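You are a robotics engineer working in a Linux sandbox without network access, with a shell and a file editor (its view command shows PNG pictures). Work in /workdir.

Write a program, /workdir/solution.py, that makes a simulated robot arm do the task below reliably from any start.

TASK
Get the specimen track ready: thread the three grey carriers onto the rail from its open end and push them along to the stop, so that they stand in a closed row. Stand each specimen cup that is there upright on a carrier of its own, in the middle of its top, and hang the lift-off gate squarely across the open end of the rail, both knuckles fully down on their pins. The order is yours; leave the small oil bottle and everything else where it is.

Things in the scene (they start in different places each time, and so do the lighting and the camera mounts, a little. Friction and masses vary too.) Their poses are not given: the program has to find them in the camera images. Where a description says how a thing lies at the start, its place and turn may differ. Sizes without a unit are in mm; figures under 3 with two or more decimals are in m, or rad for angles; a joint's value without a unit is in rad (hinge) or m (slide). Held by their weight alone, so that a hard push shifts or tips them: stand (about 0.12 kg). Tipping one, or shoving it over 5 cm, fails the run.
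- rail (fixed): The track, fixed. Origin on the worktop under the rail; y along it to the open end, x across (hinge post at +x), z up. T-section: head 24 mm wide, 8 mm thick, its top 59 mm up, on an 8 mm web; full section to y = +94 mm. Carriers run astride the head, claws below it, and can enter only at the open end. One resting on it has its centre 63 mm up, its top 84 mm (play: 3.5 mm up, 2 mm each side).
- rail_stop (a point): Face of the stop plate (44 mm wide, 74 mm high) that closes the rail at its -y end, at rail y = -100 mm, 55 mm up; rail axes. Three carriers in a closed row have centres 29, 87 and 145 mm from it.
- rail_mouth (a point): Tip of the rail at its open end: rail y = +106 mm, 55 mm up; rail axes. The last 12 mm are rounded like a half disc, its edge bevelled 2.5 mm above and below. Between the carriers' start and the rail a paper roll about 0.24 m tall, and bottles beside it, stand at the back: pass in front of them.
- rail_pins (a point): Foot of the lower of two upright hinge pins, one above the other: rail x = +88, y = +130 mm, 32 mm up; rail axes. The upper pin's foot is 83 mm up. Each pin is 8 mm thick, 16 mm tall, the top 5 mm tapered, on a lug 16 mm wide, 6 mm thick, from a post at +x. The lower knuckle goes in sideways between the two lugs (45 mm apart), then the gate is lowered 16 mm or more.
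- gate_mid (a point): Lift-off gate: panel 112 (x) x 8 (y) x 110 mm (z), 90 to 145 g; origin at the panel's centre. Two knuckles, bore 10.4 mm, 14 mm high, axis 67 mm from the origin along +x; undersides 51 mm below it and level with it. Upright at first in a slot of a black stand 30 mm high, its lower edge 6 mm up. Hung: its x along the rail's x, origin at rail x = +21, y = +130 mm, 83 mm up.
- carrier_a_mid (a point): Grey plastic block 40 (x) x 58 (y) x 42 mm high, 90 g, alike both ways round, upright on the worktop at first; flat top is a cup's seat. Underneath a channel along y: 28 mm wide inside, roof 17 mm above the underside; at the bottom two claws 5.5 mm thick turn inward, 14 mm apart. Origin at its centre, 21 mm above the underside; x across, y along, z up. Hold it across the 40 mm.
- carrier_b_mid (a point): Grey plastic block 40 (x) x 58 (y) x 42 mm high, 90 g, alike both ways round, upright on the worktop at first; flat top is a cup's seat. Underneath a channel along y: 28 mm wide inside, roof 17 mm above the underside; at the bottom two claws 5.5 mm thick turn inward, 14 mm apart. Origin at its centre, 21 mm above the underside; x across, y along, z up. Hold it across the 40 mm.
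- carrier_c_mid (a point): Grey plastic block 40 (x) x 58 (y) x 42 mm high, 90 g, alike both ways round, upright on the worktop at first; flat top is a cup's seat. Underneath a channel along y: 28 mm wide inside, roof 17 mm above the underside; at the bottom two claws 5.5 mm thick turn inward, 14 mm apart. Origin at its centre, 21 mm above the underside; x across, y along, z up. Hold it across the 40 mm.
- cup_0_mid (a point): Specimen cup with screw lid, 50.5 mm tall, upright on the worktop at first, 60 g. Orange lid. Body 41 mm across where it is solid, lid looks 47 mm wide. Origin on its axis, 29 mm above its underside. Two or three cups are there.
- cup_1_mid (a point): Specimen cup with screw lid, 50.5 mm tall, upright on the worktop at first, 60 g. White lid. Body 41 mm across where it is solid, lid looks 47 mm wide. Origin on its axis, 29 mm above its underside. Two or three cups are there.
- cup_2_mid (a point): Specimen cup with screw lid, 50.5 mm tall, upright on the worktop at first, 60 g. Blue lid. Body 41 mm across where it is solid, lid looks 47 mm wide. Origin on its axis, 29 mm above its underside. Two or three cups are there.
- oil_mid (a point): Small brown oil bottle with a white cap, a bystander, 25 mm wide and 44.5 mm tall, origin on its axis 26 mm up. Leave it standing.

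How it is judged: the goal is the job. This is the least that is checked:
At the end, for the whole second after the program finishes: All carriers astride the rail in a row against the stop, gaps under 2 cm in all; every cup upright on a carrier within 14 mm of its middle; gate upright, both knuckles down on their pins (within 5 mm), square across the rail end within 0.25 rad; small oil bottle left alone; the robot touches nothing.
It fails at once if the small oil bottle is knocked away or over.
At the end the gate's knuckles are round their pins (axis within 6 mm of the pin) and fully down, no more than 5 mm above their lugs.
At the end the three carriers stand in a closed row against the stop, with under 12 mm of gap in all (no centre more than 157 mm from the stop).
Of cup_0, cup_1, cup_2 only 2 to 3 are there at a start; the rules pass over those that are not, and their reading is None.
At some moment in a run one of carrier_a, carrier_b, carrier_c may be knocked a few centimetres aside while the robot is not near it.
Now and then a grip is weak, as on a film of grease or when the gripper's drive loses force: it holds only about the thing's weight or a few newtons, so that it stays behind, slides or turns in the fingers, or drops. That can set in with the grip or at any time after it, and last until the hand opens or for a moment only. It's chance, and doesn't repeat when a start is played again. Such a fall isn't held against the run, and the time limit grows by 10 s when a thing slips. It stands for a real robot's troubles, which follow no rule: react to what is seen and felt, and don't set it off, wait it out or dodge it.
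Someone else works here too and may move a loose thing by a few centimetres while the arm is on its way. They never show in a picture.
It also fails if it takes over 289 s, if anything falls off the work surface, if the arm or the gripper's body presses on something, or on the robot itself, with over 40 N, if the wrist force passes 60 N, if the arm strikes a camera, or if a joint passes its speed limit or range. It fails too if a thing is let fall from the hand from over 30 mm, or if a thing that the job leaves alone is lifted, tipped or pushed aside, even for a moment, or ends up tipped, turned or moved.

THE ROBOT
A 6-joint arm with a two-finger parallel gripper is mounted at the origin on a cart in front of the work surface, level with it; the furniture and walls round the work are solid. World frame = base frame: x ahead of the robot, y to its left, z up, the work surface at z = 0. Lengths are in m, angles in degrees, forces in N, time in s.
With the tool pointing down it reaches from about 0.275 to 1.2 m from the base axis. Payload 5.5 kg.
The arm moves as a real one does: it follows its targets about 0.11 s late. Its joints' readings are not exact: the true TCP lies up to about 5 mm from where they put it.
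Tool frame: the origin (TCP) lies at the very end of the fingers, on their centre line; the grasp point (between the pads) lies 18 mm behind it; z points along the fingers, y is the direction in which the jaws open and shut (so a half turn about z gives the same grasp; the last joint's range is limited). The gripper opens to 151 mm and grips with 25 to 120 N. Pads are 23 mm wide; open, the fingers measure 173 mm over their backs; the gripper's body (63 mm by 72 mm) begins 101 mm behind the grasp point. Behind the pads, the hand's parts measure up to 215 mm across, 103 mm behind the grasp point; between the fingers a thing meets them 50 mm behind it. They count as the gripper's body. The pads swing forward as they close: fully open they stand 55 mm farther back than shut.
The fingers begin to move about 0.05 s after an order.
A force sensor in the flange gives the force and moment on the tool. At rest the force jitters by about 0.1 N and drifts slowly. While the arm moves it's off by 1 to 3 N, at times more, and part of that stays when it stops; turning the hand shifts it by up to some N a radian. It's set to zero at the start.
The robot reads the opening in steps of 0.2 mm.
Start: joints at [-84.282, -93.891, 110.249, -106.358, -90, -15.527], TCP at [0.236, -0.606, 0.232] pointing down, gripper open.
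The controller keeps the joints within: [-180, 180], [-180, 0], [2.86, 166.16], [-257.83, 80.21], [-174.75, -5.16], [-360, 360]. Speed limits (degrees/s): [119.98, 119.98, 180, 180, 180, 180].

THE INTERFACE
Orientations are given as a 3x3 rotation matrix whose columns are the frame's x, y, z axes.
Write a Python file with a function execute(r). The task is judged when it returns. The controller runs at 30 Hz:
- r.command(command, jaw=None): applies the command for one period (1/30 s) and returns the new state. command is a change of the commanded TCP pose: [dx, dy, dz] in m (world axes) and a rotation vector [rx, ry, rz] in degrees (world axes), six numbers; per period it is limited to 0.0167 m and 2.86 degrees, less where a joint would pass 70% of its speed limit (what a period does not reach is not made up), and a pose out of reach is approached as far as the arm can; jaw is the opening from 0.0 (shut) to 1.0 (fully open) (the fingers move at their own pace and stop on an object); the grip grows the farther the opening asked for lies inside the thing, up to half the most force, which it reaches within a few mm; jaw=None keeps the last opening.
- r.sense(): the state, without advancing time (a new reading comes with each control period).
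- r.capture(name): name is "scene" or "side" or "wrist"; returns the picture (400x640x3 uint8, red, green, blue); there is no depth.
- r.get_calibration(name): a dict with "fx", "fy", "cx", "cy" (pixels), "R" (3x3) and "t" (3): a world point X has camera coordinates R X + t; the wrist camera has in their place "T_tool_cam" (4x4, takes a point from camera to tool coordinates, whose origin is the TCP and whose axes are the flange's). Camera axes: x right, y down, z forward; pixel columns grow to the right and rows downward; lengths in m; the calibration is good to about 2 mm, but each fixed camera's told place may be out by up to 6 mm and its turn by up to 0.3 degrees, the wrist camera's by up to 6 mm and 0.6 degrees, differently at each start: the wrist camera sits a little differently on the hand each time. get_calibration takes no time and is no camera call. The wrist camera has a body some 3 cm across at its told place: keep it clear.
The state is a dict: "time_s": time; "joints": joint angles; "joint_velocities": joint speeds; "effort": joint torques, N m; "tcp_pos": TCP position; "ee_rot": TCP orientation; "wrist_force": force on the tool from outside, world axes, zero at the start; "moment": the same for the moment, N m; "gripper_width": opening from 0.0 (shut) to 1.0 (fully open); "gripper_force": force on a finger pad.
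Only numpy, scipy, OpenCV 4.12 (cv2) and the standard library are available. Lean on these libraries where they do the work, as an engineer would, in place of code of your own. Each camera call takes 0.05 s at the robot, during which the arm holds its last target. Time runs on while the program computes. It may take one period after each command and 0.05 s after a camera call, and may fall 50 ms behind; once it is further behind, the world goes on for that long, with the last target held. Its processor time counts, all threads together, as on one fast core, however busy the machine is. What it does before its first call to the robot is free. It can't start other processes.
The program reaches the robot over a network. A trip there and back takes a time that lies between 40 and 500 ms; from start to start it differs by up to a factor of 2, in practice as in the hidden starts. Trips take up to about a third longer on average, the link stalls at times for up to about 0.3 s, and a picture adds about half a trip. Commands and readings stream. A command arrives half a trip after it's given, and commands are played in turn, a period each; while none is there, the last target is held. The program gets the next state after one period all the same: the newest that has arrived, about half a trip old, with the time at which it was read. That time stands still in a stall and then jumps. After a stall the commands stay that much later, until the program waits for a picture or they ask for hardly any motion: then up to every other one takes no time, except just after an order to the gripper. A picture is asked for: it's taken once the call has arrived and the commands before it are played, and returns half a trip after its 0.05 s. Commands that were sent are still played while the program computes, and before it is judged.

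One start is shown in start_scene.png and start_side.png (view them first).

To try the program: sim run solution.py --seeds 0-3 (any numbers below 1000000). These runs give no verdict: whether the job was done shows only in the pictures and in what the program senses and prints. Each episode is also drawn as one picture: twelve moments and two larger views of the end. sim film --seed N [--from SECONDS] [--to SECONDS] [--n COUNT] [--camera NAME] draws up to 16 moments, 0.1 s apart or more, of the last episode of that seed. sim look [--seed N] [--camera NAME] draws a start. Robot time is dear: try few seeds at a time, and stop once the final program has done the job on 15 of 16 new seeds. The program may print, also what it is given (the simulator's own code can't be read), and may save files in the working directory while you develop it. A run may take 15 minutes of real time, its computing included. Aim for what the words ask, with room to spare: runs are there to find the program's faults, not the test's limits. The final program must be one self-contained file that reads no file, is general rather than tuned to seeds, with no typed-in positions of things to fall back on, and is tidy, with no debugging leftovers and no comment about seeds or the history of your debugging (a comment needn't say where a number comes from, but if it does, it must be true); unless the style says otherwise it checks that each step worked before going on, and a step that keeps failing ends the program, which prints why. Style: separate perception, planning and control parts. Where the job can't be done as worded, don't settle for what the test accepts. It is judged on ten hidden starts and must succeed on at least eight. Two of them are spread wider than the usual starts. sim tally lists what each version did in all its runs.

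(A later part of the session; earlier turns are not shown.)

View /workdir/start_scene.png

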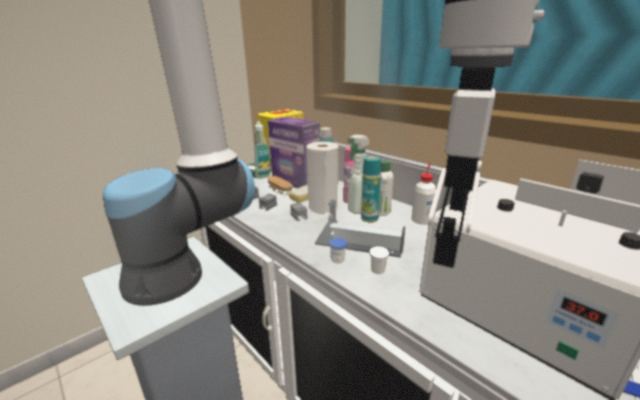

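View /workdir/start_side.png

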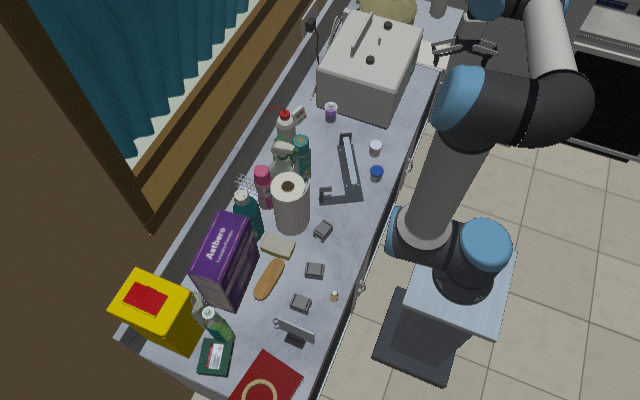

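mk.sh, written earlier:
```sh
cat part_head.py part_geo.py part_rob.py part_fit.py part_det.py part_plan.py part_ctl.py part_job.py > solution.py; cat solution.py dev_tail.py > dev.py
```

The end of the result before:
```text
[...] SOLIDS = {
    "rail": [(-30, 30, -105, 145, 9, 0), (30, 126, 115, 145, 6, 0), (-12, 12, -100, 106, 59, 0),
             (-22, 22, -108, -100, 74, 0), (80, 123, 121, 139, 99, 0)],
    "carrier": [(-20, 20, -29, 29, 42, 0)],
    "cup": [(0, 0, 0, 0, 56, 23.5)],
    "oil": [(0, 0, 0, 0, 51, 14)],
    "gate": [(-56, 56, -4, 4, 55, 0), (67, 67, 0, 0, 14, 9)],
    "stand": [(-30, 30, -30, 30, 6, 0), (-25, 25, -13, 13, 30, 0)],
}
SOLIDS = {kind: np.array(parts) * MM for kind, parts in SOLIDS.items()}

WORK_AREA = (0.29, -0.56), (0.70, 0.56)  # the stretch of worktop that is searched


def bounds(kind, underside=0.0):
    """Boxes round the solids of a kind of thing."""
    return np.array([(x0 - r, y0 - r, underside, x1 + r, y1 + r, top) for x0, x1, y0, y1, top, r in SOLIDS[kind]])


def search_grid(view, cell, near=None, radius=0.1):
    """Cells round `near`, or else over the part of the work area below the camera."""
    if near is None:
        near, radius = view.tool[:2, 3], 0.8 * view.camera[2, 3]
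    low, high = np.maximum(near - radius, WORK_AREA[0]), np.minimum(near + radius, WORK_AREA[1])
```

```bash
cd /workdir && ls && wc -l part_*.py && cat mk.sh && cat part_head.py part_geo.py part_rob.py part_fit.py
```

```bash
cd /workdir && cat part_det.py
```

```bash
cd /workdir && cat part_plan.py part_ctl.py
```

```bash
cd /workdir && cat part_job.py dev_tail.py lib.py t10.py
```

```text
d
dev.py
dev2.py
dev_tail.py
lib.py
m1.png
m2.png
m3.png
mk.sh
o.txt
ortho.py
p0.py
p1.py
p2.py
part_ctl.py
part_det.py
part_fit.py
part_geo.py
part_head.py
part_job.py
part_plan.py
part_rob.py
pics
slips.py
solution.py
start_scene.png
start_side.png
t1.py
t10.py
t11.py
t12.py
t2.py
t3.py
t4.py
t5.py
t6.py
t7.py
t8.py
t9.py
  208 part_ctl.py
  353 part_det.py
  264 part_fit.py
   70 part_geo.py
    7 part_head.py
  494 part_job.py
  231 part_plan.py
   74 part_rob.py
 1701 total
cat part_head.py part_geo.py part_rob.py part_fit.py part_det.py part_plan.py part_ctl.py part_job.py > solution.py; cat solution.py dev_tail.py > dev.py
"""Get the specimen track ready: carriers onto the rail, cups onto the carriers, gate onto its pins.

Perception fits edge models of the things to wrist pictures, after calibrating the camera and the
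joint readings on the fixed rail. Planning chooses grasps and routes by their clearance. Control
moves the arm and feels for contact. The job joins the three and checks every step.
"""

import cv2
import numpy as np
from scipy.spatial.transform import Rotation

MM = 1e-3
DEG = np.pi / 180


# ======================================================================================
# Geometry
# ======================================================================================

def pose(x=0.0, y=0.0, z=0.0, yaw=0.0):
    """Upright pose as a 4x4 matrix."""
    c, s = np.cos(yaw), np.sin(yaw)
    return np.array([[c, -s, 0, x], [s, c, 0, y], [0, 0, 1, z], [0, 0, 0, 1.0]])


def hand_pose(x, y, z, yaw):
    """Tool pointing down; its x axis, the side the camera is on, points along yaw."""
    return pose(x, y, z, yaw) @ np.diag([1.0, -1, -1, 1])


def twist(v):
    """Pose from a shift and a rotation vector."""
    T = np.eye(4)
    T[:3, :3] = cv2.Rodrigues(np.asarray(v[3:6], float))[0]
    T[:3, 3] = v[:3]
    return T


def untwist(T):
    return np.r_[T[:3, 3], Rotation.from_matrix(T[:3, :3]).as_rotvec()]


def inv(T):
    out = np.eye(4)
    out[:3, :3] = T[:3, :3].T
    out[:3, 3] = -T[:3, :3].T @ T[:3, 3]
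    return out


def apply(T, points):
    return np.asarray(points) @ T[:3, :3].T + T[:3, 3]


def shifted(T, shift):
    """T moved by a shift in world axes."""
    out = T.copy()
    out[:3, 3] += shift
    return out


def yaw_of(T):
    return np.arctan2(T[1, 0], T[0, 0])


def wrap(angle):
    return (angle + np.pi) % (2 * np.pi) - np.pi


def gap(A, B):
    """Horizontal distance between two poses."""
    return np.linalg.norm(A[:2, 3] - B[:2, 3])


def box_corners(x, y, z):
    return np.array([[a, b, c] for a in x for b in y for c in z])


# ======================================================================================
# The robot's own shape
# ======================================================================================

FULL_OPENING = 151 * MM
FINGER_LINK = 80 * MM
SHOULDER_HEIGHT, UPPER_ARM, FOREARM = 0.1807, 0.6127, 0.57155
SIDE_OFFSET, WRIST_LINK, WRIST_TO_TCP = 0.17415, 0.11985, 0.399


def setback(opening):
    """How far the finger ends stand behind the TCP."""
    return FINGER_LINK - np.sqrt(FINGER_LINK ** 2 - (opening / 2) ** 2)


def hand_hulls(opening):
    """Convex pieces of the hand in the tool frame, each given by a lower and an upper rectangle."""
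    def level(depth, y0, y1, z):
        return box_corners((-depth, depth), (y0, y1), (z,)) * MM

    half, back = opening / 2 / MM, setback(opening) / MM
    hulls = [np.r_[level(15, -40, 40, -125), level(32, -40, 40, -155)]]
    for side in (1, -1):
        pad = side * half, side * (half + 11)
        knee = side * (half + 5), side * (half + 35)
        hulls.append(np.r_[level(11.5, *pad, -back), level(11.5, *pad, -back - 45)])
        hulls.append(np.r_[level(18, *knee, -back - 42), level(18, *knee, -back - 62)])
        hulls.append(np.r_[level(18, *knee, -back - 55), level(20, side * 8, side * 42, -130)])
    return hulls


def joint_lines(tool):
    """A point on, and the direction of, the axes of joints 2 to 5 for a tool pose."""
    wrist = tool[:3, 3] - WRIST_TO_TCP * tool[:3, 2]
    pan = np.arctan2(wrist[1], wrist[0]) - np.arcsin(SIDE_OFFSET / np.hypot(*wrist[:2]))
    ahead = np.array([np.cos(pan), np.sin(pan), 0])
    across = np.array([-np.sin(pan), np.cos(pan), 0])
    link = np.cross(tool[:3, 2], across)
    link /= np.linalg.norm(link)
    forearm_end = wrist - WRIST_LINK * link
    out, up = forearm_end @ ahead, forearm_end[2] - SHOULDER_HEIGHT
    reach = np.hypot(out, up)
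    lift = np.arctan2(up, out) + np.arccos((UPPER_ARM ** 2 + reach ** 2 - FOREARM ** 2) / (2 * UPPER_ARM * reach))
    shoulder = np.array([0, 0, SHOULDER_HEIGHT])
    elbow = shoulder + UPPER_ARM * (np.cos(lift) * ahead + [0, 0, np.sin(lift)])
    return np.array([shoulder, elbow, forearm_end, wrist]), np.array([across, across, across, link])


class Calibration:
    """The wrist camera's place on the hand and the offsets of the joint readings."""

    def __init__(self, told):
        self.focal = np.array([told["fx"], told["fy"]])
        self.centre = np.array([told["cx"], told["cy"]])
        self.told_mount = np.array(told["T_tool_cam"])
        self.errors = np.zeros(10)  # camera shift (3) and turn (3), offsets of joints 2 to 5
        self.done = False

    @property
    def mount(self):
        return self.told_mount @ twist(self.errors[:6])

    def _correction(self, tool):
        points, axes = joint_lines(tool)
        turns = axes * self.errors[6:, None]
        return twist(np.r_[np.cross(points, turns).sum(0), turns.sum(0)])

    def true_pose(self, reported):
        return self._correction(reported) @ reported

    def reported_pose(self, true):
        return inv(self._correction(true)) @ true


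# ======================================================================================
# Perception: fitting edge models to wrist pictures
# ======================================================================================

class View:
    """One wrist picture and the pose it was taken from."""

    def __init__(self, picture, reported_tool, opening, calibration):
        self.rgb = cv2.GaussianBlur(picture.astype(np.float32), (0, 0), 0.6)
        self.reported_tool, self.opening, self.calibration = reported_tool, opening, calibration
        self._channels = {}
        self.refresh()

    def refresh(self):
        """Work out the camera pose and the pixels the hand hides, with the calibration as it is now."""
        mount = self.calibration.mount
        self.tool = self.calibration.true_pose(self.reported_tool)
        self.camera = self.tool @ mount
        clear = np.ones(self.rgb.shape[:2], np.uint8)
        for hull in hand_hulls(self.opening):
            corners = self.project(apply(inv(mount), hull)).astype(np.int32)
            cv2.fillConvexPoly(clear, cv2.convexHull(corners), 0)
        margin = 3 if self.calibration.done else 31
        self.clear = cv2.erode(clear, np.ones((margin, margin)), borderType=cv2.BORDER_CONSTANT, borderValue=0)

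    def channel(self, mix):
        if mix not in self._channels:
            self._channels[mix] = cv2.transform(self.rgb, np.array([mix], np.float32))
        return self._channels[mix]

    def project(self, in_camera):
        depth = np.maximum(in_camera[..., 2:], 0.01)
        return in_camera[..., :2] / depth * self.calibration.focal + self.calibration.centre

    def pixels(self, points):
        return self.project(apply(inv(self.camera), points))

    def sees(self, pixels):
        at = np.clip(np.round(pixels), 0, np.array(self.clear.shape[::-1]) - 1).astype(int)
        return self.clear[at[..., 1], at[..., 0]] > 0

    def from_above(self, image, grid, height):
        """The image laid onto a level plane, and which cells of it are in sight."""
        to_camera = inv(self.camera)[:3]
        (fx, fy), (cx, cy) = self.calibration.focal, self.calibration.centre
        plane = np.array([[grid.cell, 0, grid.low[0]], [0, grid.cell, grid.low[1]], [0, 0, height], [0, 0, 1]])
        H = np.array([[fx, 0, cx], [0, fy, cy], [0, 0, 1]]) @ to_camera @ plane
        flags = cv2.INTER_LINEAR | cv2.WARP_INVERSE_MAP
        flat = cv2.warpPerspective(image, H, grid.size, flags=flags, borderMode=cv2.BORDER_REPLICATE)
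        return flat, cv2.warpPerspective(self.clear, H, grid.size, flags=flags) > 0


class Grid:
    """Square cells over a level rectangle: columns along x, rows along y."""

    def __init__(self, low, high, cell):
        self.low, self.cell = np.array(low, float), cell
        self.size = tuple(int(n) for n in np.ceil((np.array(high) - low) / cell))

    def index(self, xy):
        return (np.asarray(xy) - self.low) / self.cell

    def place(self, column, row):
        return self.low + self.cell * np.array([column, row])


class Shape:
    """Level edges of a thing, in its own frame, and the boxes by which it can hide them.

    A row of edges holds x, y, z, the outward normal (2), the z at which the edge shows when
    its outer side faces the camera, and +1 or -1 for an outside brighter or darker than the inside.
    """

    def __init__(self, edges, boxes=(), mix=(0.3, 0.59, 0.11)):
        edges = np.vstack(edges)
        self.points = edges[:, :3] * MM
        self.normals = np.c_[edges[:, 3:5], np.zeros(len(edges))]
        self.tangents = np.c_[-edges[:, 4], edges[:, 3], np.zeros(len(edges))]
        self.facing_z = edges[:, 5] * MM
        self.signs = edges[:, 6]
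        self.boxes = np.array(boxes, float).reshape(-1, 6) * MM
        self.mix = mix

    def seen_from(self, eye):
        points = self.points.copy()
        facing = ((eye - points) * self.normals).sum(1) > 0
        points[facing, 2] = self.facing_z[facing]
        return points


def line(start, end, z, sign, count, facing_z=None):
    """Edge samples on a line; the outside is on the right of the way from start to end."""
    start, way = np.array(start, float), np.subtract(end, start)
    steps = (np.arange(count) + 0.5) / count
    dx, dy = way / np.linalg.norm(way)
    rest = [z, dy, -dx, z if facing_z is None else facing_z, sign]
    return np.c_[start + steps[:, None] * way, np.tile(rest, (count, 1))]


def arc(centre, radius, z, sign, count, span=360):
    angles = (np.arange(count) + 0.5) / count * span * DEG
    normals = np.c_[np.cos(angles), np.sin(angles)]
    return np.c_[centre + radius * normals, np.full(count, z), normals, np.tile([z, sign], (count, 1))]


def rectangle(x, y, z, sign, counts, facing_z=None):
    corners = [(x[0], y[0]), (x[1], y[0]), (x[1], y[1]), (x[0], y[1])]
    return np.vstack([line(corners[i], corners[(i + 1) % 4], z, sign, counts[i % 2], facing_z) for i in range(4)])


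def hidden(points, eye, boxes):
    """Which points lie behind one of the boxes as seen from the eye."""
    rays = eye - points
    rays = (rays / np.linalg.norm(rays, axis=1, keepdims=True) + 1e-9)[:, None]
    a = (boxes[None, :, :3] - points[:, None]) / rays
    b = (boxes[None, :, 3:] - points[:, None]) / rays
    enter, leave = np.minimum(a, b).max(2), np.maximum(a, b).min(2)
    return ((enter < leave) & (leave > 3 * MM)).any(1)


class Matches:
    """Picture edges found within `reach` pixels of the edges of a shape at a given pose."""

    MIN_STEP = 3.0  # grey levels per pixel

    def __init__(self, view, shape, T, reach, screens=()):
        to_camera = inv(view.camera) @ T
        eye = inv(to_camera)[:3, 3]
        points = shape.seen_from(eye)
        at = view.project(apply(to_camera, points))
        along = view.project(apply(to_camera, points + 0.1 * MM * shape.tangents)) - at
        outward = view.project(apply(to_camera, points + 0.1 * MM * shape.normals)) - at
        normals = np.c_[along[:, 1], -along[:, 0]] / np.linalg.norm(along, axis=1, keepdims=True)
        normals *= np.where((normals * outward).sum(1) < 0, -1, 1)[:, None]
        visible = view.sees(at) & ~hidden(points, eye, shape.boxes)
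        for place, boxes in screens:
            change = inv(place) @ T
            visible &= ~hidden(apply(change, points), apply(change, eye), boxes)

        offsets = np.arange(-reach - 1, reach + 1.1, 0.5)
        samples = (at[:, None] + offsets[None, :, None] * normals[:, None]).astype(np.float32)
        profile = cv2.remap(view.channel(shape.mix), samples[..., 0], samples[..., 1], cv2.INTER_CUBIC)
        steps = (profile[:, 2:] - profile[:, :-2]) * shape.signs[:, None]
        before, here, after, offsets = steps[:, :-2], steps[:, 1:-1], steps[:, 2:], offsets[2:-2]
        peaks = np.where((here >= before) & (here >= after) & (here > self.MIN_STEP), here, 0)
        best = np.arange(len(at)), (np.sqrt(peaks) * np.exp(-0.5 * (offsets / reach) ** 2)).argmax(1)
        bend = np.minimum(before[best] - 2 * here[best] + after[best], -1e-6)
        offset = offsets[best[1]] + 0.25 * (before[best] - after[best]) / bend

        found = visible & (peaks[best] > 0)
        self.view, self.visible, self.found = view, visible, found
        self.points, self.normals = points[found], normals[found]
        self.targets = at[found] + offset[found, None] * self.normals

    def residuals(self, T):
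        """Distances in pixels, the points in the camera frame, and the slope of the one by the other."""
        X = apply(inv(self.view.camera) @ T, self.points)
        distances = ((self.view.project(X) - self.targets) * self.normals).sum(1)
        scaled = self.normals * self.view.calibration.focal / X[:, 2:]
        return distances, X, np.c_[scaled, -(scaled * X[:, :2]).sum(1) / X[:, 2]]

    def slope_by_pose(self, T, slope):
        local = slope @ (inv(self.view.camera) @ T)[:3, :3]
        return np.c_[local, np.cross(self.points, local)]


EDGE_NOISE = 0.6  # pixels; generous, because neighbouring samples err together


def robust_step(jacobian, residuals, scale, offsets, sigmas):
    """One Gauss-Newton step with Cauchy weights and a Gaussian prior on the offsets."""
    weights = 1 / (1 + (residuals / scale) ** 2) / max(scale, EDGE_NOISE) ** 2
    normal = np.einsum("ni,nj->ij", jacobian * weights[:, None], jacobian) + np.diag(sigmas ** -2.0)
    return -np.linalg.solve(normal, (weights * residuals) @ jacobian + offsets / sigmas ** 2)


def spread(shift, turn):
    """Prior of a pose: standard deviations in mm and degrees along a thing's own axes."""
    return np.maximum(np.r_[np.array(shift) * MM, np.array(turn) * DEG], 1e-6)


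ON_WORKTOP = spread((10, 10, 0), (0, 0, 10))


class Fit:
    """The pose near `guess` at which a shape's edges best meet the pictures' edges.

    `support` is the share of its visible edge samples that lie on a picture edge.
    """

    def __init__(self, shape, guess, views, sigmas=ON_WORKTOP, reaches=(6, 4, 2, 2), screens=()):
        offsets = np.zeros(6)
        T = guess
        for reach in reaches:
            matches = [Matches(view, shape, T, reach, screens) for view in views]
            for _ in range(3):
                rows = [(m, *m.residuals(T)) for m in matches]
                jacobian = np.vstack([m.slope_by_pose(T, slope) for m, _, _, slope in rows])
                residuals = np.concatenate([row[1] for row in rows])
                offsets += robust_step(jacobian, residuals, reach / 4, offsets, sigmas)
                T = guess @ twist(offsets)
        self.pose = T
        self.visible = sum(m.visible.sum() for m in matches)
        self.hits = sum((abs(m.residuals(T)[0]) < 0.9).sum() for m in matches)
        self.support = self.hits / max(self.visible, 1)
        self.coverage = self.visible / len(shape.points)


def calibrate(calibration, views, shape, local_fits):
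    """Estimate the camera's and the joints' errors from several views of a fixed shape,
    given the pose it seems to have in each. Returns its true pose and the support in each view."""
    guess = pose(*local_fits[0][:2, 3], 0, yaw_of(local_fits[0]))
    sigmas = np.r_[ON_WORKTOP, spread((4, 4, 4), (0.4, 0.4, 0.4)), np.full(4, 0.2 * DEG)]
    offsets = np.zeros(16)
    T = guess
    for turn, (reach, scale) in enumerate([(3, 20), (3, 3), (5, 1.5), (3, 0.7), (2, 0.4)]):
        matches = [Matches(view, shape, start if turn < 2 else T, reach) for view, start in zip(views, local_fits)]
        for _ in range(3):
            blocks, residuals = [], []
            for m in matches:
                distances, X, slope = m.residuals(T)
                in_world, slope_world = apply(T, m.points), slope @ m.view.camera[:3, :3].T
                by_joints = [-(np.cross(axis, in_world - point) * slope_world).sum(1)
                             for point, axis in zip(*joint_lines(m.view.tool))]
                blocks.append(np.c_[m.slope_by_pose(T, slope), -slope, -np.cross(X, slope), np.transpose(by_joints)])
                residuals.append(distances)
            offsets += robust_step(np.vstack(blocks), np.concatenate(residuals), scale, offsets, sigmas)
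            T = guess @ twist(offsets[:6])
            calibration.errors = offsets[6:].copy()
            calibration.done = turn >= 2
            for view in views:
                view.refresh()
    return T, [(abs(m.residuals(T)[0]) < 0.9).sum() / max(m.visible.sum(), 1) for m in matches]


def search_plane(view, shape, height, grid, turns, count, apart):
    """The best few upright poses of a shape's level face, by correlating edge directions."""
    radius = int(np.linalg.norm(shape.points[:, :2], axis=1).max() / grid.cell) + 2
    wider = Grid(grid.place(-radius, -radius), grid.place(*np.add(grid.size, radius + 1)), grid.cell)
    flat, in_sight = view.from_above(view.channel(shape.mix), wider, height)
    flat = cv2.GaussianBlur(flat, (0, 0), 0.8)
    by_x, by_y = cv2.Sobel(flat, cv2.CV_32F, 1, 0) / 8, cv2.Sobel(flat, cv2.CV_32F, 0, 1) / 8
    evening = in_sight / (cv2.magnitude(by_x, by_y) + 3)
    by_x, by_y = by_x * evening, by_y * evening
    columns, rows = grid.size
    best, best_turn = np.full((rows, columns), -1, np.float32), np.zeros((rows, columns), np.float32)
    for turn in turns:
        R = pose(yaw=turn)[:2, :2]
        cells = np.round(shape.points[:, :2] @ R.T / grid.cell).astype(int) + radius
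        weights = shape.normals[:, :2] @ R.T * shape.signs[:, None] / len(cells)
        score = np.zeros((rows, columns), np.float32)
        for (i, j), (wx, wy) in zip(cells, weights):
            cv2.scaleAdd(by_x[j:j + rows, i:i + columns], wx, score, score)
            cv2.scaleAdd(by_y[j:j + rows, i:i + columns], wy, score, score)
        best_turn[score > best] = turn
        np.maximum(best, score, out=best)
    found = []
    for _ in range(count):
        _, score, _, (column, row) = cv2.minMaxLoc(best)
        found.append((score, pose(*grid.place(column, row), 0, float(best_turn[row, column]))))
        cv2.circle(best, (column, row), int(apart / grid.cell), -1, -1)
    return found
```

```text
# ======================================================================================
# Perception: the things of the job
# ======================================================================================
# Frames: the rail's and the gate's are those of the task; a carrier's, a cup's and the oil
# bottle's have their origin in the middle of the underside. Edge models are in mm.

CARRIERS = 3
CARRIER_WIDTH, CARRIER_LENGTH, CARRIER_HEIGHT = 40 * MM, 58 * MM, 42 * MM
CUP_WIDTH = 41 * MM
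LID_TOP, CAP_TOP = 55.5 * MM, 50.3 * MM  # as they show in pictures, some 5 mm above the solid part
GATE_THICKNESS, GATE_IN_STAND, KNUCKLE_X = 8 * MM, 61 * MM, 67 * MM
STOP_Y, MOUTH_Y, RIDING_Z, RIDING_PLAY = -100 * MM, 106 * MM, 42 * MM, 3.5 * MM
SEAT_Z = RIDING_Z + CARRIER_HEIGHT
HUNG = pose(21 * MM, 130 * MM, 83 * MM)


def rail_base_edges(density):
    return [line((-30, 142), (-30, -102), 6, 1, 10 * density, 0), line((96, 145), (-27, 145), 6, 1, 6 * density, 0),
            line((33, 115), (86, 115), 6, 1, 3 * density, 0), line((30, -102), (30, 112), 6, 1, 8 * density, 0)]


RAIL_BASE = Shape(rail_base_edges(1))
RAIL = Shape(
    rail_base_edges(3)
    + [line((-29, -105), (-23, -105), 6, 1, 2, 0), line((23, -105), (29, -105), 6, 1, 2, 0)]
    + [line((-11.65, 90), (-11.65, -90), 58, -1, 20), line((11.65, -90), (11.65, 90), 58, -1, 20)]  # head
    + [arc((0, 94), 11.65, 56, -1, 8, span=180)]  # its tip
    + [arc((x, y), 4, 9, -1, 8) for x in (-21, 21) for y in (-80, 80)]  # screws
    + [arc((88, 130), 1.8, z, -1, 8) for z in (48, 99)],  # pin tips
    boxes=[(-12.5, -100, 51, 12.5, 105, 57.5), (-22, -108, 6, 22, -100, 74), (79, 121, 77, 120, 139, 83),
           (79, 121, 26, 120, 139, 32), (108, 120, 6, 123, 140, 86)])

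STRIPE_EDGES = [rectangle((-16.9, 16.9), (y - 1.5, y + 1.5), 42.5, 1, (8, 3)) for y in (-22, 22)]
CLAW_EDGES = [line((k * (x + 2.5), k * 28.7), (k * (x - 2.5), k * 28.7), 5.5, -1, 4)
              for x in (-10.5, 10.5) for k in (1, -1)]
STRIPES = Shape(STRIPE_EDGES)
CARRIER = Shape(STRIPE_EDGES + CLAW_EDGES, boxes=[(-20, -29, 17, 20, 29, 41), (-20, -29, 0, -14, 29, 17),
                                                  (14, -29, 0, 20, 29, 17)])

LID_MIXES = {"orange": (0.8, 0.0, -0.8), "blue": (-0.8, 0.0, 0.8), "white": (0.3, 0.59, 0.11)}
LIDS = {colour: Shape([arc((0, 0), 22.9, LID_TOP / MM, -1, 48)], mix=mix) for colour, mix in LID_MIXES.items()}
OIL_CAP = Shape([arc((0, 0), 7.6, CAP_TOP / MM, -1, 16)], mix=(0.0, 0.3, 0.7))

GATE_TOP_EDGES = [rectangle((-55.2, 55.2), (-3.45, 3.45), 54.5, -1, (20, 4))]
RING_EDGES = [arc((67, 0), radius, z, sign, 20) for z in (13, -38) for radius, sign in ((8.1, -1), (5.5, 1))]
GATE_TOP = Shape(GATE_TOP_EDGES)
GATE = Shape(GATE_TOP_EDGES + RING_EDGES,
             boxes=[(-56, -4, -55, 56, 4, 53.5), (59.5, -6, 0, 74.5, 6, 12), (61, -8, 0, 73, 8, 12)])
STAND = Shape([rectangle((-30, 30), (-30, 30), 6, 1, (8, 8), 0)])

# Solids for clearance and hiding: x from, x to, y from, y to, top, rounding of the outline.
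SOLIDS = {
    "rail": [(-30, 30, -105, 145, 9, 0), (30, 126, 115, 145, 6, 0), (-12, 12, -100, 106, 59, 0),
             (-22, 22, -108, -100, 74, 0), (80, 123, 121, 139, 99, 0)],
    "carrier": [(-20, 20, -29, 29, 42, 0)],
    "cup": [(0, 0, 0, 0, 56, 23.5)],
    "oil": [(0, 0, 0, 0, 51, 14)],
    "gate": [(-56, 56, -4, 4, 55, 0), (67, 67, 0, 0, 14, 9)],
    "stand": [(-30, 30, -30, 30, 6, 0), (-25, 25, -13, 13, 30, 0)],
}
SOLIDS = {kind: np.array(parts) * MM for kind, parts in SOLIDS.items()}

WORK_AREA = (0.29, -0.56), (0.70, 0.56)  # the stretch of worktop that is searched


def bounds(kind, underside=0.0):
    """Boxes round the solids of a kind of thing."""
    return np.array([(x0 - r, y0 - r, underside, x1 + r, y1 + r, top) for x0, x1, y0, y1, top, r in SOLIDS[kind]])


def search_grid(view, cell, near=None, radius=0.1):
    """Cells round `near`, or else over the part of the work area below the camera."""
    if near is None:
        near, radius = view.tool[:2, 3], 0.8 * view.camera[2, 3]
    low, high = np.maximum(near - radius, WORK_AREA[0]), np.minimum(near + radius, WORK_AREA[1])
    return Grid(low, np.maximum(high, low + cell), cell)


def colour_at(view, T, radius, z):
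    """Median colour on a level circle round a thing's axis."""
    circle = arc((0, 0), radius, z, 0, 16)[:, :3]
    at = view.pixels(apply(T, circle))
    at = np.round(at[view.sees(at)]).astype(int)
    return np.median(view.rgb[at[:, 1], at[:, 0]], 0) if len(at) else np.zeros(3)


def find_rail(views):
    """Find the rail and calibrate on it. Returns its pose, or None."""
    def search(view, grid, turns, count):
        return search_plane(view, RAIL_BASE, 3 * MM, grid, turns * DEG, count, 8 * MM)

    def fit_near(view, rough):
        nearby = Grid(rough[:2, 3] - 0.035, rough[:2, 3] + 0.035, 2 * MM)
        guesses = search(view, nearby, yaw_of(rough) / DEG + np.arange(-4, 4.1, 1), 6)
        fits = [Fit(RAIL, guess, [view], spread((5, 5, 5), (0.5, 0.5, 1)), (8, 5, 3, 2)) for _, guess in guesses]
        return max(fits, key=lambda fit: fit.hits)

    firsts = [search(view, search_grid(view, 4 * MM), np.arange(0, 360, 3), 1)[0] for view in views]
    fits = [fit_near(view, max(firsts, key=lambda first: first[0])[1]) for view in views]
    usable = [(view, fit.pose) for view, fit in zip(views, fits) if fit.support > 0.7]
    if len(usable) < 3:
        return None
    rail, support = calibrate(views[0].calibration, [view for view, _ in usable], RAIL, [T for _, T in usable])
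    return rail if min(support) > 0.7 else None


def find_carriers(view):
    """Upright carriers on the worktop."""
    grid = search_grid(view, 1.2 * MM)
    found = []
    for score, guess in search_plane(view, STRIPES, 42.5 * MM, grid, np.arange(0, 180, 6) * DEG, 12, 0.01):
        if score < 0.35:
            break
        if any(gap(guess, other) < 0.036 for other in found):
            continue
        for aside in (0, 3 * MM, -3 * MM, 6 * MM, -6 * MM):  # the search places a carrier poorly along its stripes
            fit = Fit(STRIPES, guess @ pose(aside), [view], reaches=(3, 2, 2))
            if fit.support > 0.85 and fit.coverage > 0.85 and looks_like_carrier(view, fit.pose):
                found.append(fit.pose)
                break
    return found


def looks_like_carrier(view, T):
    """Is the top between the stripes an even grey?"""
    spots = [(x, y, 42) for x in (-13, -6, 0, 6, 13) for y in (-16, -8, 0, 8, 16)]
    at = np.round(view.pixels(apply(T, np.array(spots) * MM))).astype(int)
    colours = view.rgb[at[:, 1].clip(0, view.rgb.shape[0] - 1), at[:, 0].clip(0, view.rgb.shape[1] - 1)]
    mean = colours.mean(0)
    return np.ptp(mean) < 0.3 * mean.max() and np.ptp(colours.mean(1)) < 0.3 * mean.mean()


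def lid_colour(view, T):
    """The name of the lid's colour if the top of a cup at T is evenly coloured, else None."""
    inner, outer = (colour_at(view, T, radius, LID_TOP) for radius in (6 * MM, 19 * MM))
    if np.abs(inner - outer).max() > 0.12 * outer.max():
        return None
    red, green, blue = outer
    if red > 2 * blue and red > 1.4 * green and green > 1.1 * blue:
        return "orange"
    if blue > 1.8 * red and blue > 1.3 * green:
        return "blue"
    around = colour_at(view, T, 32 * MM, LID_TOP)
    if np.ptp(outer) < 0.25 * outer.max() and outer.mean() > 0.95 * around.mean():
        return "white"
    return None


def find_cups(view, base=0.0, near=None):
    """Upright cups whose undersides are at height `base`, by lid colour."""
    grid = search_grid(view, 1.5 * MM, near, 0.16)
    found = {}
    for colour, lid in LIDS.items():
        for score, guess in search_plane(view, lid, base + LID_TOP, grid, [0.0], 3, 0.02):
            if score < 0.25:
                break
            fit = Fit(lid, shifted(guess, (0, 0, base)), [view], spread((5, 5, 0), (0, 0, 0)), (3, 2, 2))
            if fit.support > 0.7 and fit.coverage > 0.6 and lid_colour(view, fit.pose) == colour:
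                found[colour] = fit.pose
                break
    return found


def find_oil(view):
    """The oil bottle: a white cap on a brown shoulder."""
    for score, guess in search_plane(view, OIL_CAP, CAP_TOP, search_grid(view, 1.5 * MM), [0.0], 8, 0.01):
        if score < 0.4:
            break
        cap, shoulder = colour_at(view, guess, 3 * MM, CAP_TOP), colour_at(view, guess, 10.5 * MM, 31 * MM)
        if np.ptp(cap) < 0.25 * cap.max() and shoulder[0] - shoulder[2] > 0.25 * shoulder[0]:
            fit = Fit(OIL_CAP, guess, [view], spread((3, 3, 0), (0, 0, 0)), (2, 2))
            if fit.support > 0.7 and fit.coverage > 0.9:
                return fit.pose
    return None


def stand_under(gate):
    return shifted(gate, (0, 0, -gate[2, 3]))


def find_gate(view, near=None):
    """The gate upright in its stand: the best fit of top edge, knuckles and stand together."""
    grid = search_grid(view, 1.5 * MM, near, 0.12)
    top = GATE_IN_STAND + 54.5 * MM
    best, best_score = None, 0.0
    for _, guess in search_plane(view, GATE_TOP, top, grid, np.arange(0, 180, 3) * DEG, 5, 0.012):
        for turn in (0, np.pi):
            fit = Fit(GATE, guess @ pose(z=GATE_IN_STAND, yaw=turn), [view], spread((5, 5, 0), (0, 0, 3)), (5, 3, 2))
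            stand = Fit(STAND, stand_under(fit.pose), [view], spread((2, 2, 0), (0, 0, 2)), (4, 2),
                        screens=[(fit.pose, GATE.boxes)])
            if fit.support > 0.5 and stand.support > 0.5 and fit.hits + stand.hits > best_score:
                best, best_score = fit.pose, fit.hits + stand.hits
    return best


def hinge_error(rail, gate):
    """How far the farther knuckle is from its seat on the pin, and how far the gate is from square."""
    knuckles = [(KNUCKLE_X, 0, 0), (KNUCKLE_X, 0, -51 * MM)]
    offsets = apply(gate, knuckles) - apply(rail @ HUNG, knuckles)
    offsets[:, 2] = np.maximum(offsets[:, 2], 0)
    return np.linalg.norm(offsets, axis=1).max(), abs(wrap(yaw_of(gate) - yaw_of(rail)))


def find_held(view, shape, expected, sigmas):
    """Where a thing sits in the hand, also after it has slid or turned between the pads."""
    def fit_from(start, reaches):
        return Fit(shape, view.tool @ start, [view], 3 * sigmas, reaches)

    best = Fit(shape, view.tool @ expected, [view], sigmas, (4, 3, 2, 2))
    if best.support < 0.65:
        pads = pose(z=-18 * MM)
        turns = np.arange(-30, 31, 6) * DEG if sigmas[3:].max() > 0.1 * DEG else [0]
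        starts = [pads @ twist((0, 0, slide, 0, turn, 0)) @ inv(pads) @ expected
                  for slide in np.arange(0, 50, 8) * MM for turn in turns]
        starts += [shifted(expected, (aside, 0, 0)) for aside in np.arange(-18, 19, 6) * MM]
        best = max((fit_from(start, (6, 3)) for start in starts), key=lambda f: f.hits)
        best = fit_from(inv(view.tool) @ best.pose, (2, 2))
    held = inv(view.tool) @ best.pose
    between_pads = abs(held[1, 3]) < 2.5 * MM
    return held if best.support > 0.65 and best.coverage > 0.25 and between_pads else None


class ClutterMap:
    """Distance to whatever is neither bare worktop nor a thing of the job, all taken as tall."""

    HEIGHT = 0.27

    def __init__(self, views, things):
        self.grid = Grid((0.2, -0.62), (0.8, 0.62), 3 * MM)
        bare = np.any([self._bare_worktop(view, dict(things)["rail"]) for view in views], 0)
        covered, in_sight = np.swapaxes([self._covered(view, things) for view in views], 0, 1)
        free = bare | (in_sight.any(0) & (covered | ~in_sight).all(0))
        free = cv2.morphologyEx(free.astype(np.uint8), cv2.MORPH_CLOSE, np.ones((7, 7)))
        front_edge = np.median([row.argmax() for row in free if row.any()])
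        free[:, :int(front_edge) + 6] = 1
        outside, inside = (cv2.distanceTransform(m, cv2.DIST_L2, 5) for m in (free, 1 - free))
        self.distances = (outside - inside) * self.grid.cell

    def _bare_worktop(self, view, rail):
        """The largest patch of the worktop plane that no edge crosses, and the like behind the rail."""
        levels = np.log(view.rgb + 10)
        slope = np.hypot(cv2.Sobel(levels, cv2.CV_32F, 1, 0), cv2.Sobel(levels, cv2.CV_32F, 0, 1)).max(2) / 8
        slope, in_sight = view.from_above(cv2.dilate(slope, np.ones((3, 3))), self.grid, 0.0)
        even = cv2.morphologyEx(((slope < 0.03) & in_sight).astype(np.uint8), cv2.MORPH_OPEN, np.ones((3, 3)))
        _, labels = cv2.connectedComponents(even, connectivity=4)
        (first, _), (last, _) = self.grid.index(WORK_AREA).astype(int)
        front = labels[:, first:(first + last) // 2]
        patch = labels == np.bincount(front[front > 0], minlength=2).argmax()
        behind_rail = apply(rail, np.linspace((42, -90, 0), (42, 100, 0), 20) * MM)
        columns, rows = np.round(self.grid.index(behind_rail[:, :2])).astype(int).T
        votes = np.bincount(labels[rows, columns], minlength=2)[1:]
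        if votes.max() >= 8:
            level, behind = view.from_above(levels, self.grid, 0.0)[0], labels == votes.argmax() + 1
            if np.abs(level[behind].mean(0) - level[patch].mean(0)).max() < 0.2:
                patch |= behind
        return cv2.dilate(patch.astype(np.uint8), np.ones((3, 3))) > 0

    def _covered(self, view, things):
        """The cells that known things cover or hide in a view, and the cells in sight."""
        covered = np.zeros(view.clear.shape, np.uint8)
        for kind, T in things:
            for x0, y0, _, x1, y1, top in bounds(kind):
                corners = view.pixels(apply(T, box_corners((x0, x1), (y0, y1), (-T[2, 3], top))))
                cv2.fillConvexPoly(covered, cv2.convexHull(corners.astype(np.int32)), 1)
        covered, in_sight = view.from_above(cv2.dilate(covered, np.ones((9, 9))), self.grid, 0.0)
        return covered > 0, in_sight

    def distance(self, points):
        at = np.clip(np.round(self.grid.index(points[..., :2])), 0, np.array(self.grid.size) - 1).astype(int)
        return np.maximum(self.distances[at[..., 1], at[..., 0]], points[..., 2] - self.HEIGHT)


class Scene:
    """What is known of the things on the worktop; a thing in the hand is not in it."""

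    def __init__(self, rail):
        self.rail = rail
        self.carriers = []  # loose ones
        self.row = []  # carriers on the rail, from the stop on
        self.cups = {}
        self.gate = self.stand = self.oil = self.clutter = None

    def things(self):
        listed = [("rail", self.rail), ("gate", self.gate), ("stand", self.stand), ("oil", self.oil)]
        listed += [("carrier", T) for T in self.carriers + self.row] + [("cup", T) for T in self.cups.values()]
        return [(kind, T) for kind, T in listed if T is not None]

    def on_rail(self, T):
        """A pose's position in rail axes."""
        return apply(inv(self.rail), T[:3, 3])

    def seat_of(self, cup):
        """The index of the carrier a cup stands on, or None."""
        near = [i for i, carrier in enumerate(self.row) if gap(cup, carrier) < CARRIER_LENGTH / 2]
        return near[0] if near and cup[2, 3] > SEAT_Z / 2 else None

    def note_loose_things(self, view):
        """Bring the things on the worktop up to date; returns the carriers and cups seen."""
        carriers = find_carriers(view)
        unseen = [old for old in self.carriers if all(gap(old, new) > 0.03 for new in carriers)]
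        newcomers = [new for new in carriers if all(gap(old, new) > 0.03 for old in self.carriers)]
        while unseen and newcomers and len(unseen) + len(carriers) + len(self.row) > CARRIERS:
            unseen.pop(int(np.argmin([min(gap(old, new) for new in newcomers) for old in unseen])))
        self.carriers = carriers + unseen
        cups = find_cups(view)
        self.cups.update(cups)
        oil = find_oil(view)
        self.oil = self.oil if oil is None else oil
        return carriers, cups

    def note_gate(self, view, near=None):
        gate = find_gate(view, near)
        if gate is not None:
            self.gate, self.stand = gate, stand_under(gate)
        return gate

    def note_row(self, view, newcomer=None):
        """Bring the carriers on the rail and the cups on them up to date, from a view of the whole rail.

        A newcomer stays in the row only if it is seen there; the others cannot have left it.
        """
        middle = self.rail[:2, 3]
        cups = find_cups(view, SEAT_Z, middle)
        cups = {colour: T for colour, T in cups.items() if abs(self.on_rail(T)[0]) < CARRIER_WIDTH}
        self.cups = {colour: T for colour, T in self.cups.items() if T[2, 3] < SEAT_Z / 2} | cups
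        screens = [(T, np.array([(-24, -20, 0, 24, 20, 56), (-20, -24, 0, 20, 24, 56)]) * MM) for T in cups.values()]

        def fit_at(T):
            return Fit(STRIPES, T, [view], spread((2, 3, 0), (0, 0, 2)), (4, 2, 2), screens)

        row = []
        for old in self.row:
            fit = fit_at(pose(*old[:2, 3], RIDING_Z, yaw_of(self.rail)))
            if fit.coverage < 0.3:
                row.append(old)
                continue
            if fit.support < 0.8:
                nearest = self.on_rail(row[-1])[1] + CARRIER_LENGTH if row else STOP_Y + CARRIER_LENGTH / 2
                fits = (fit_at(self.rail @ pose(0, y, RIDING_Z)) for y in np.arange(nearest, MOUTH_Y, 4 * MM))
                fit = next((f for f in fits if f.support > 0.8 and f.coverage > 0.3), None)
            if fit is not None:
                row.append(fit.pose)
            elif old is not newcomer:
                row.append(old)
        self.row = row

    def rail_seen_in(self, view, screens=()):
        """The rail as it lies in one picture, which takes out what error the calibration leaves there."""
        screens = [(T, bounds(kind)) for kind, T in self.things() if kind in ("carrier", "cup")] + list(screens)
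        fit = Fit(RAIL, self.rail, [view], spread((1, 1, 0.4), (0, 0, 0.05)), (3, 2, 2), screens)
        return fit.pose if fit.support > 0.6 else self.rail
```

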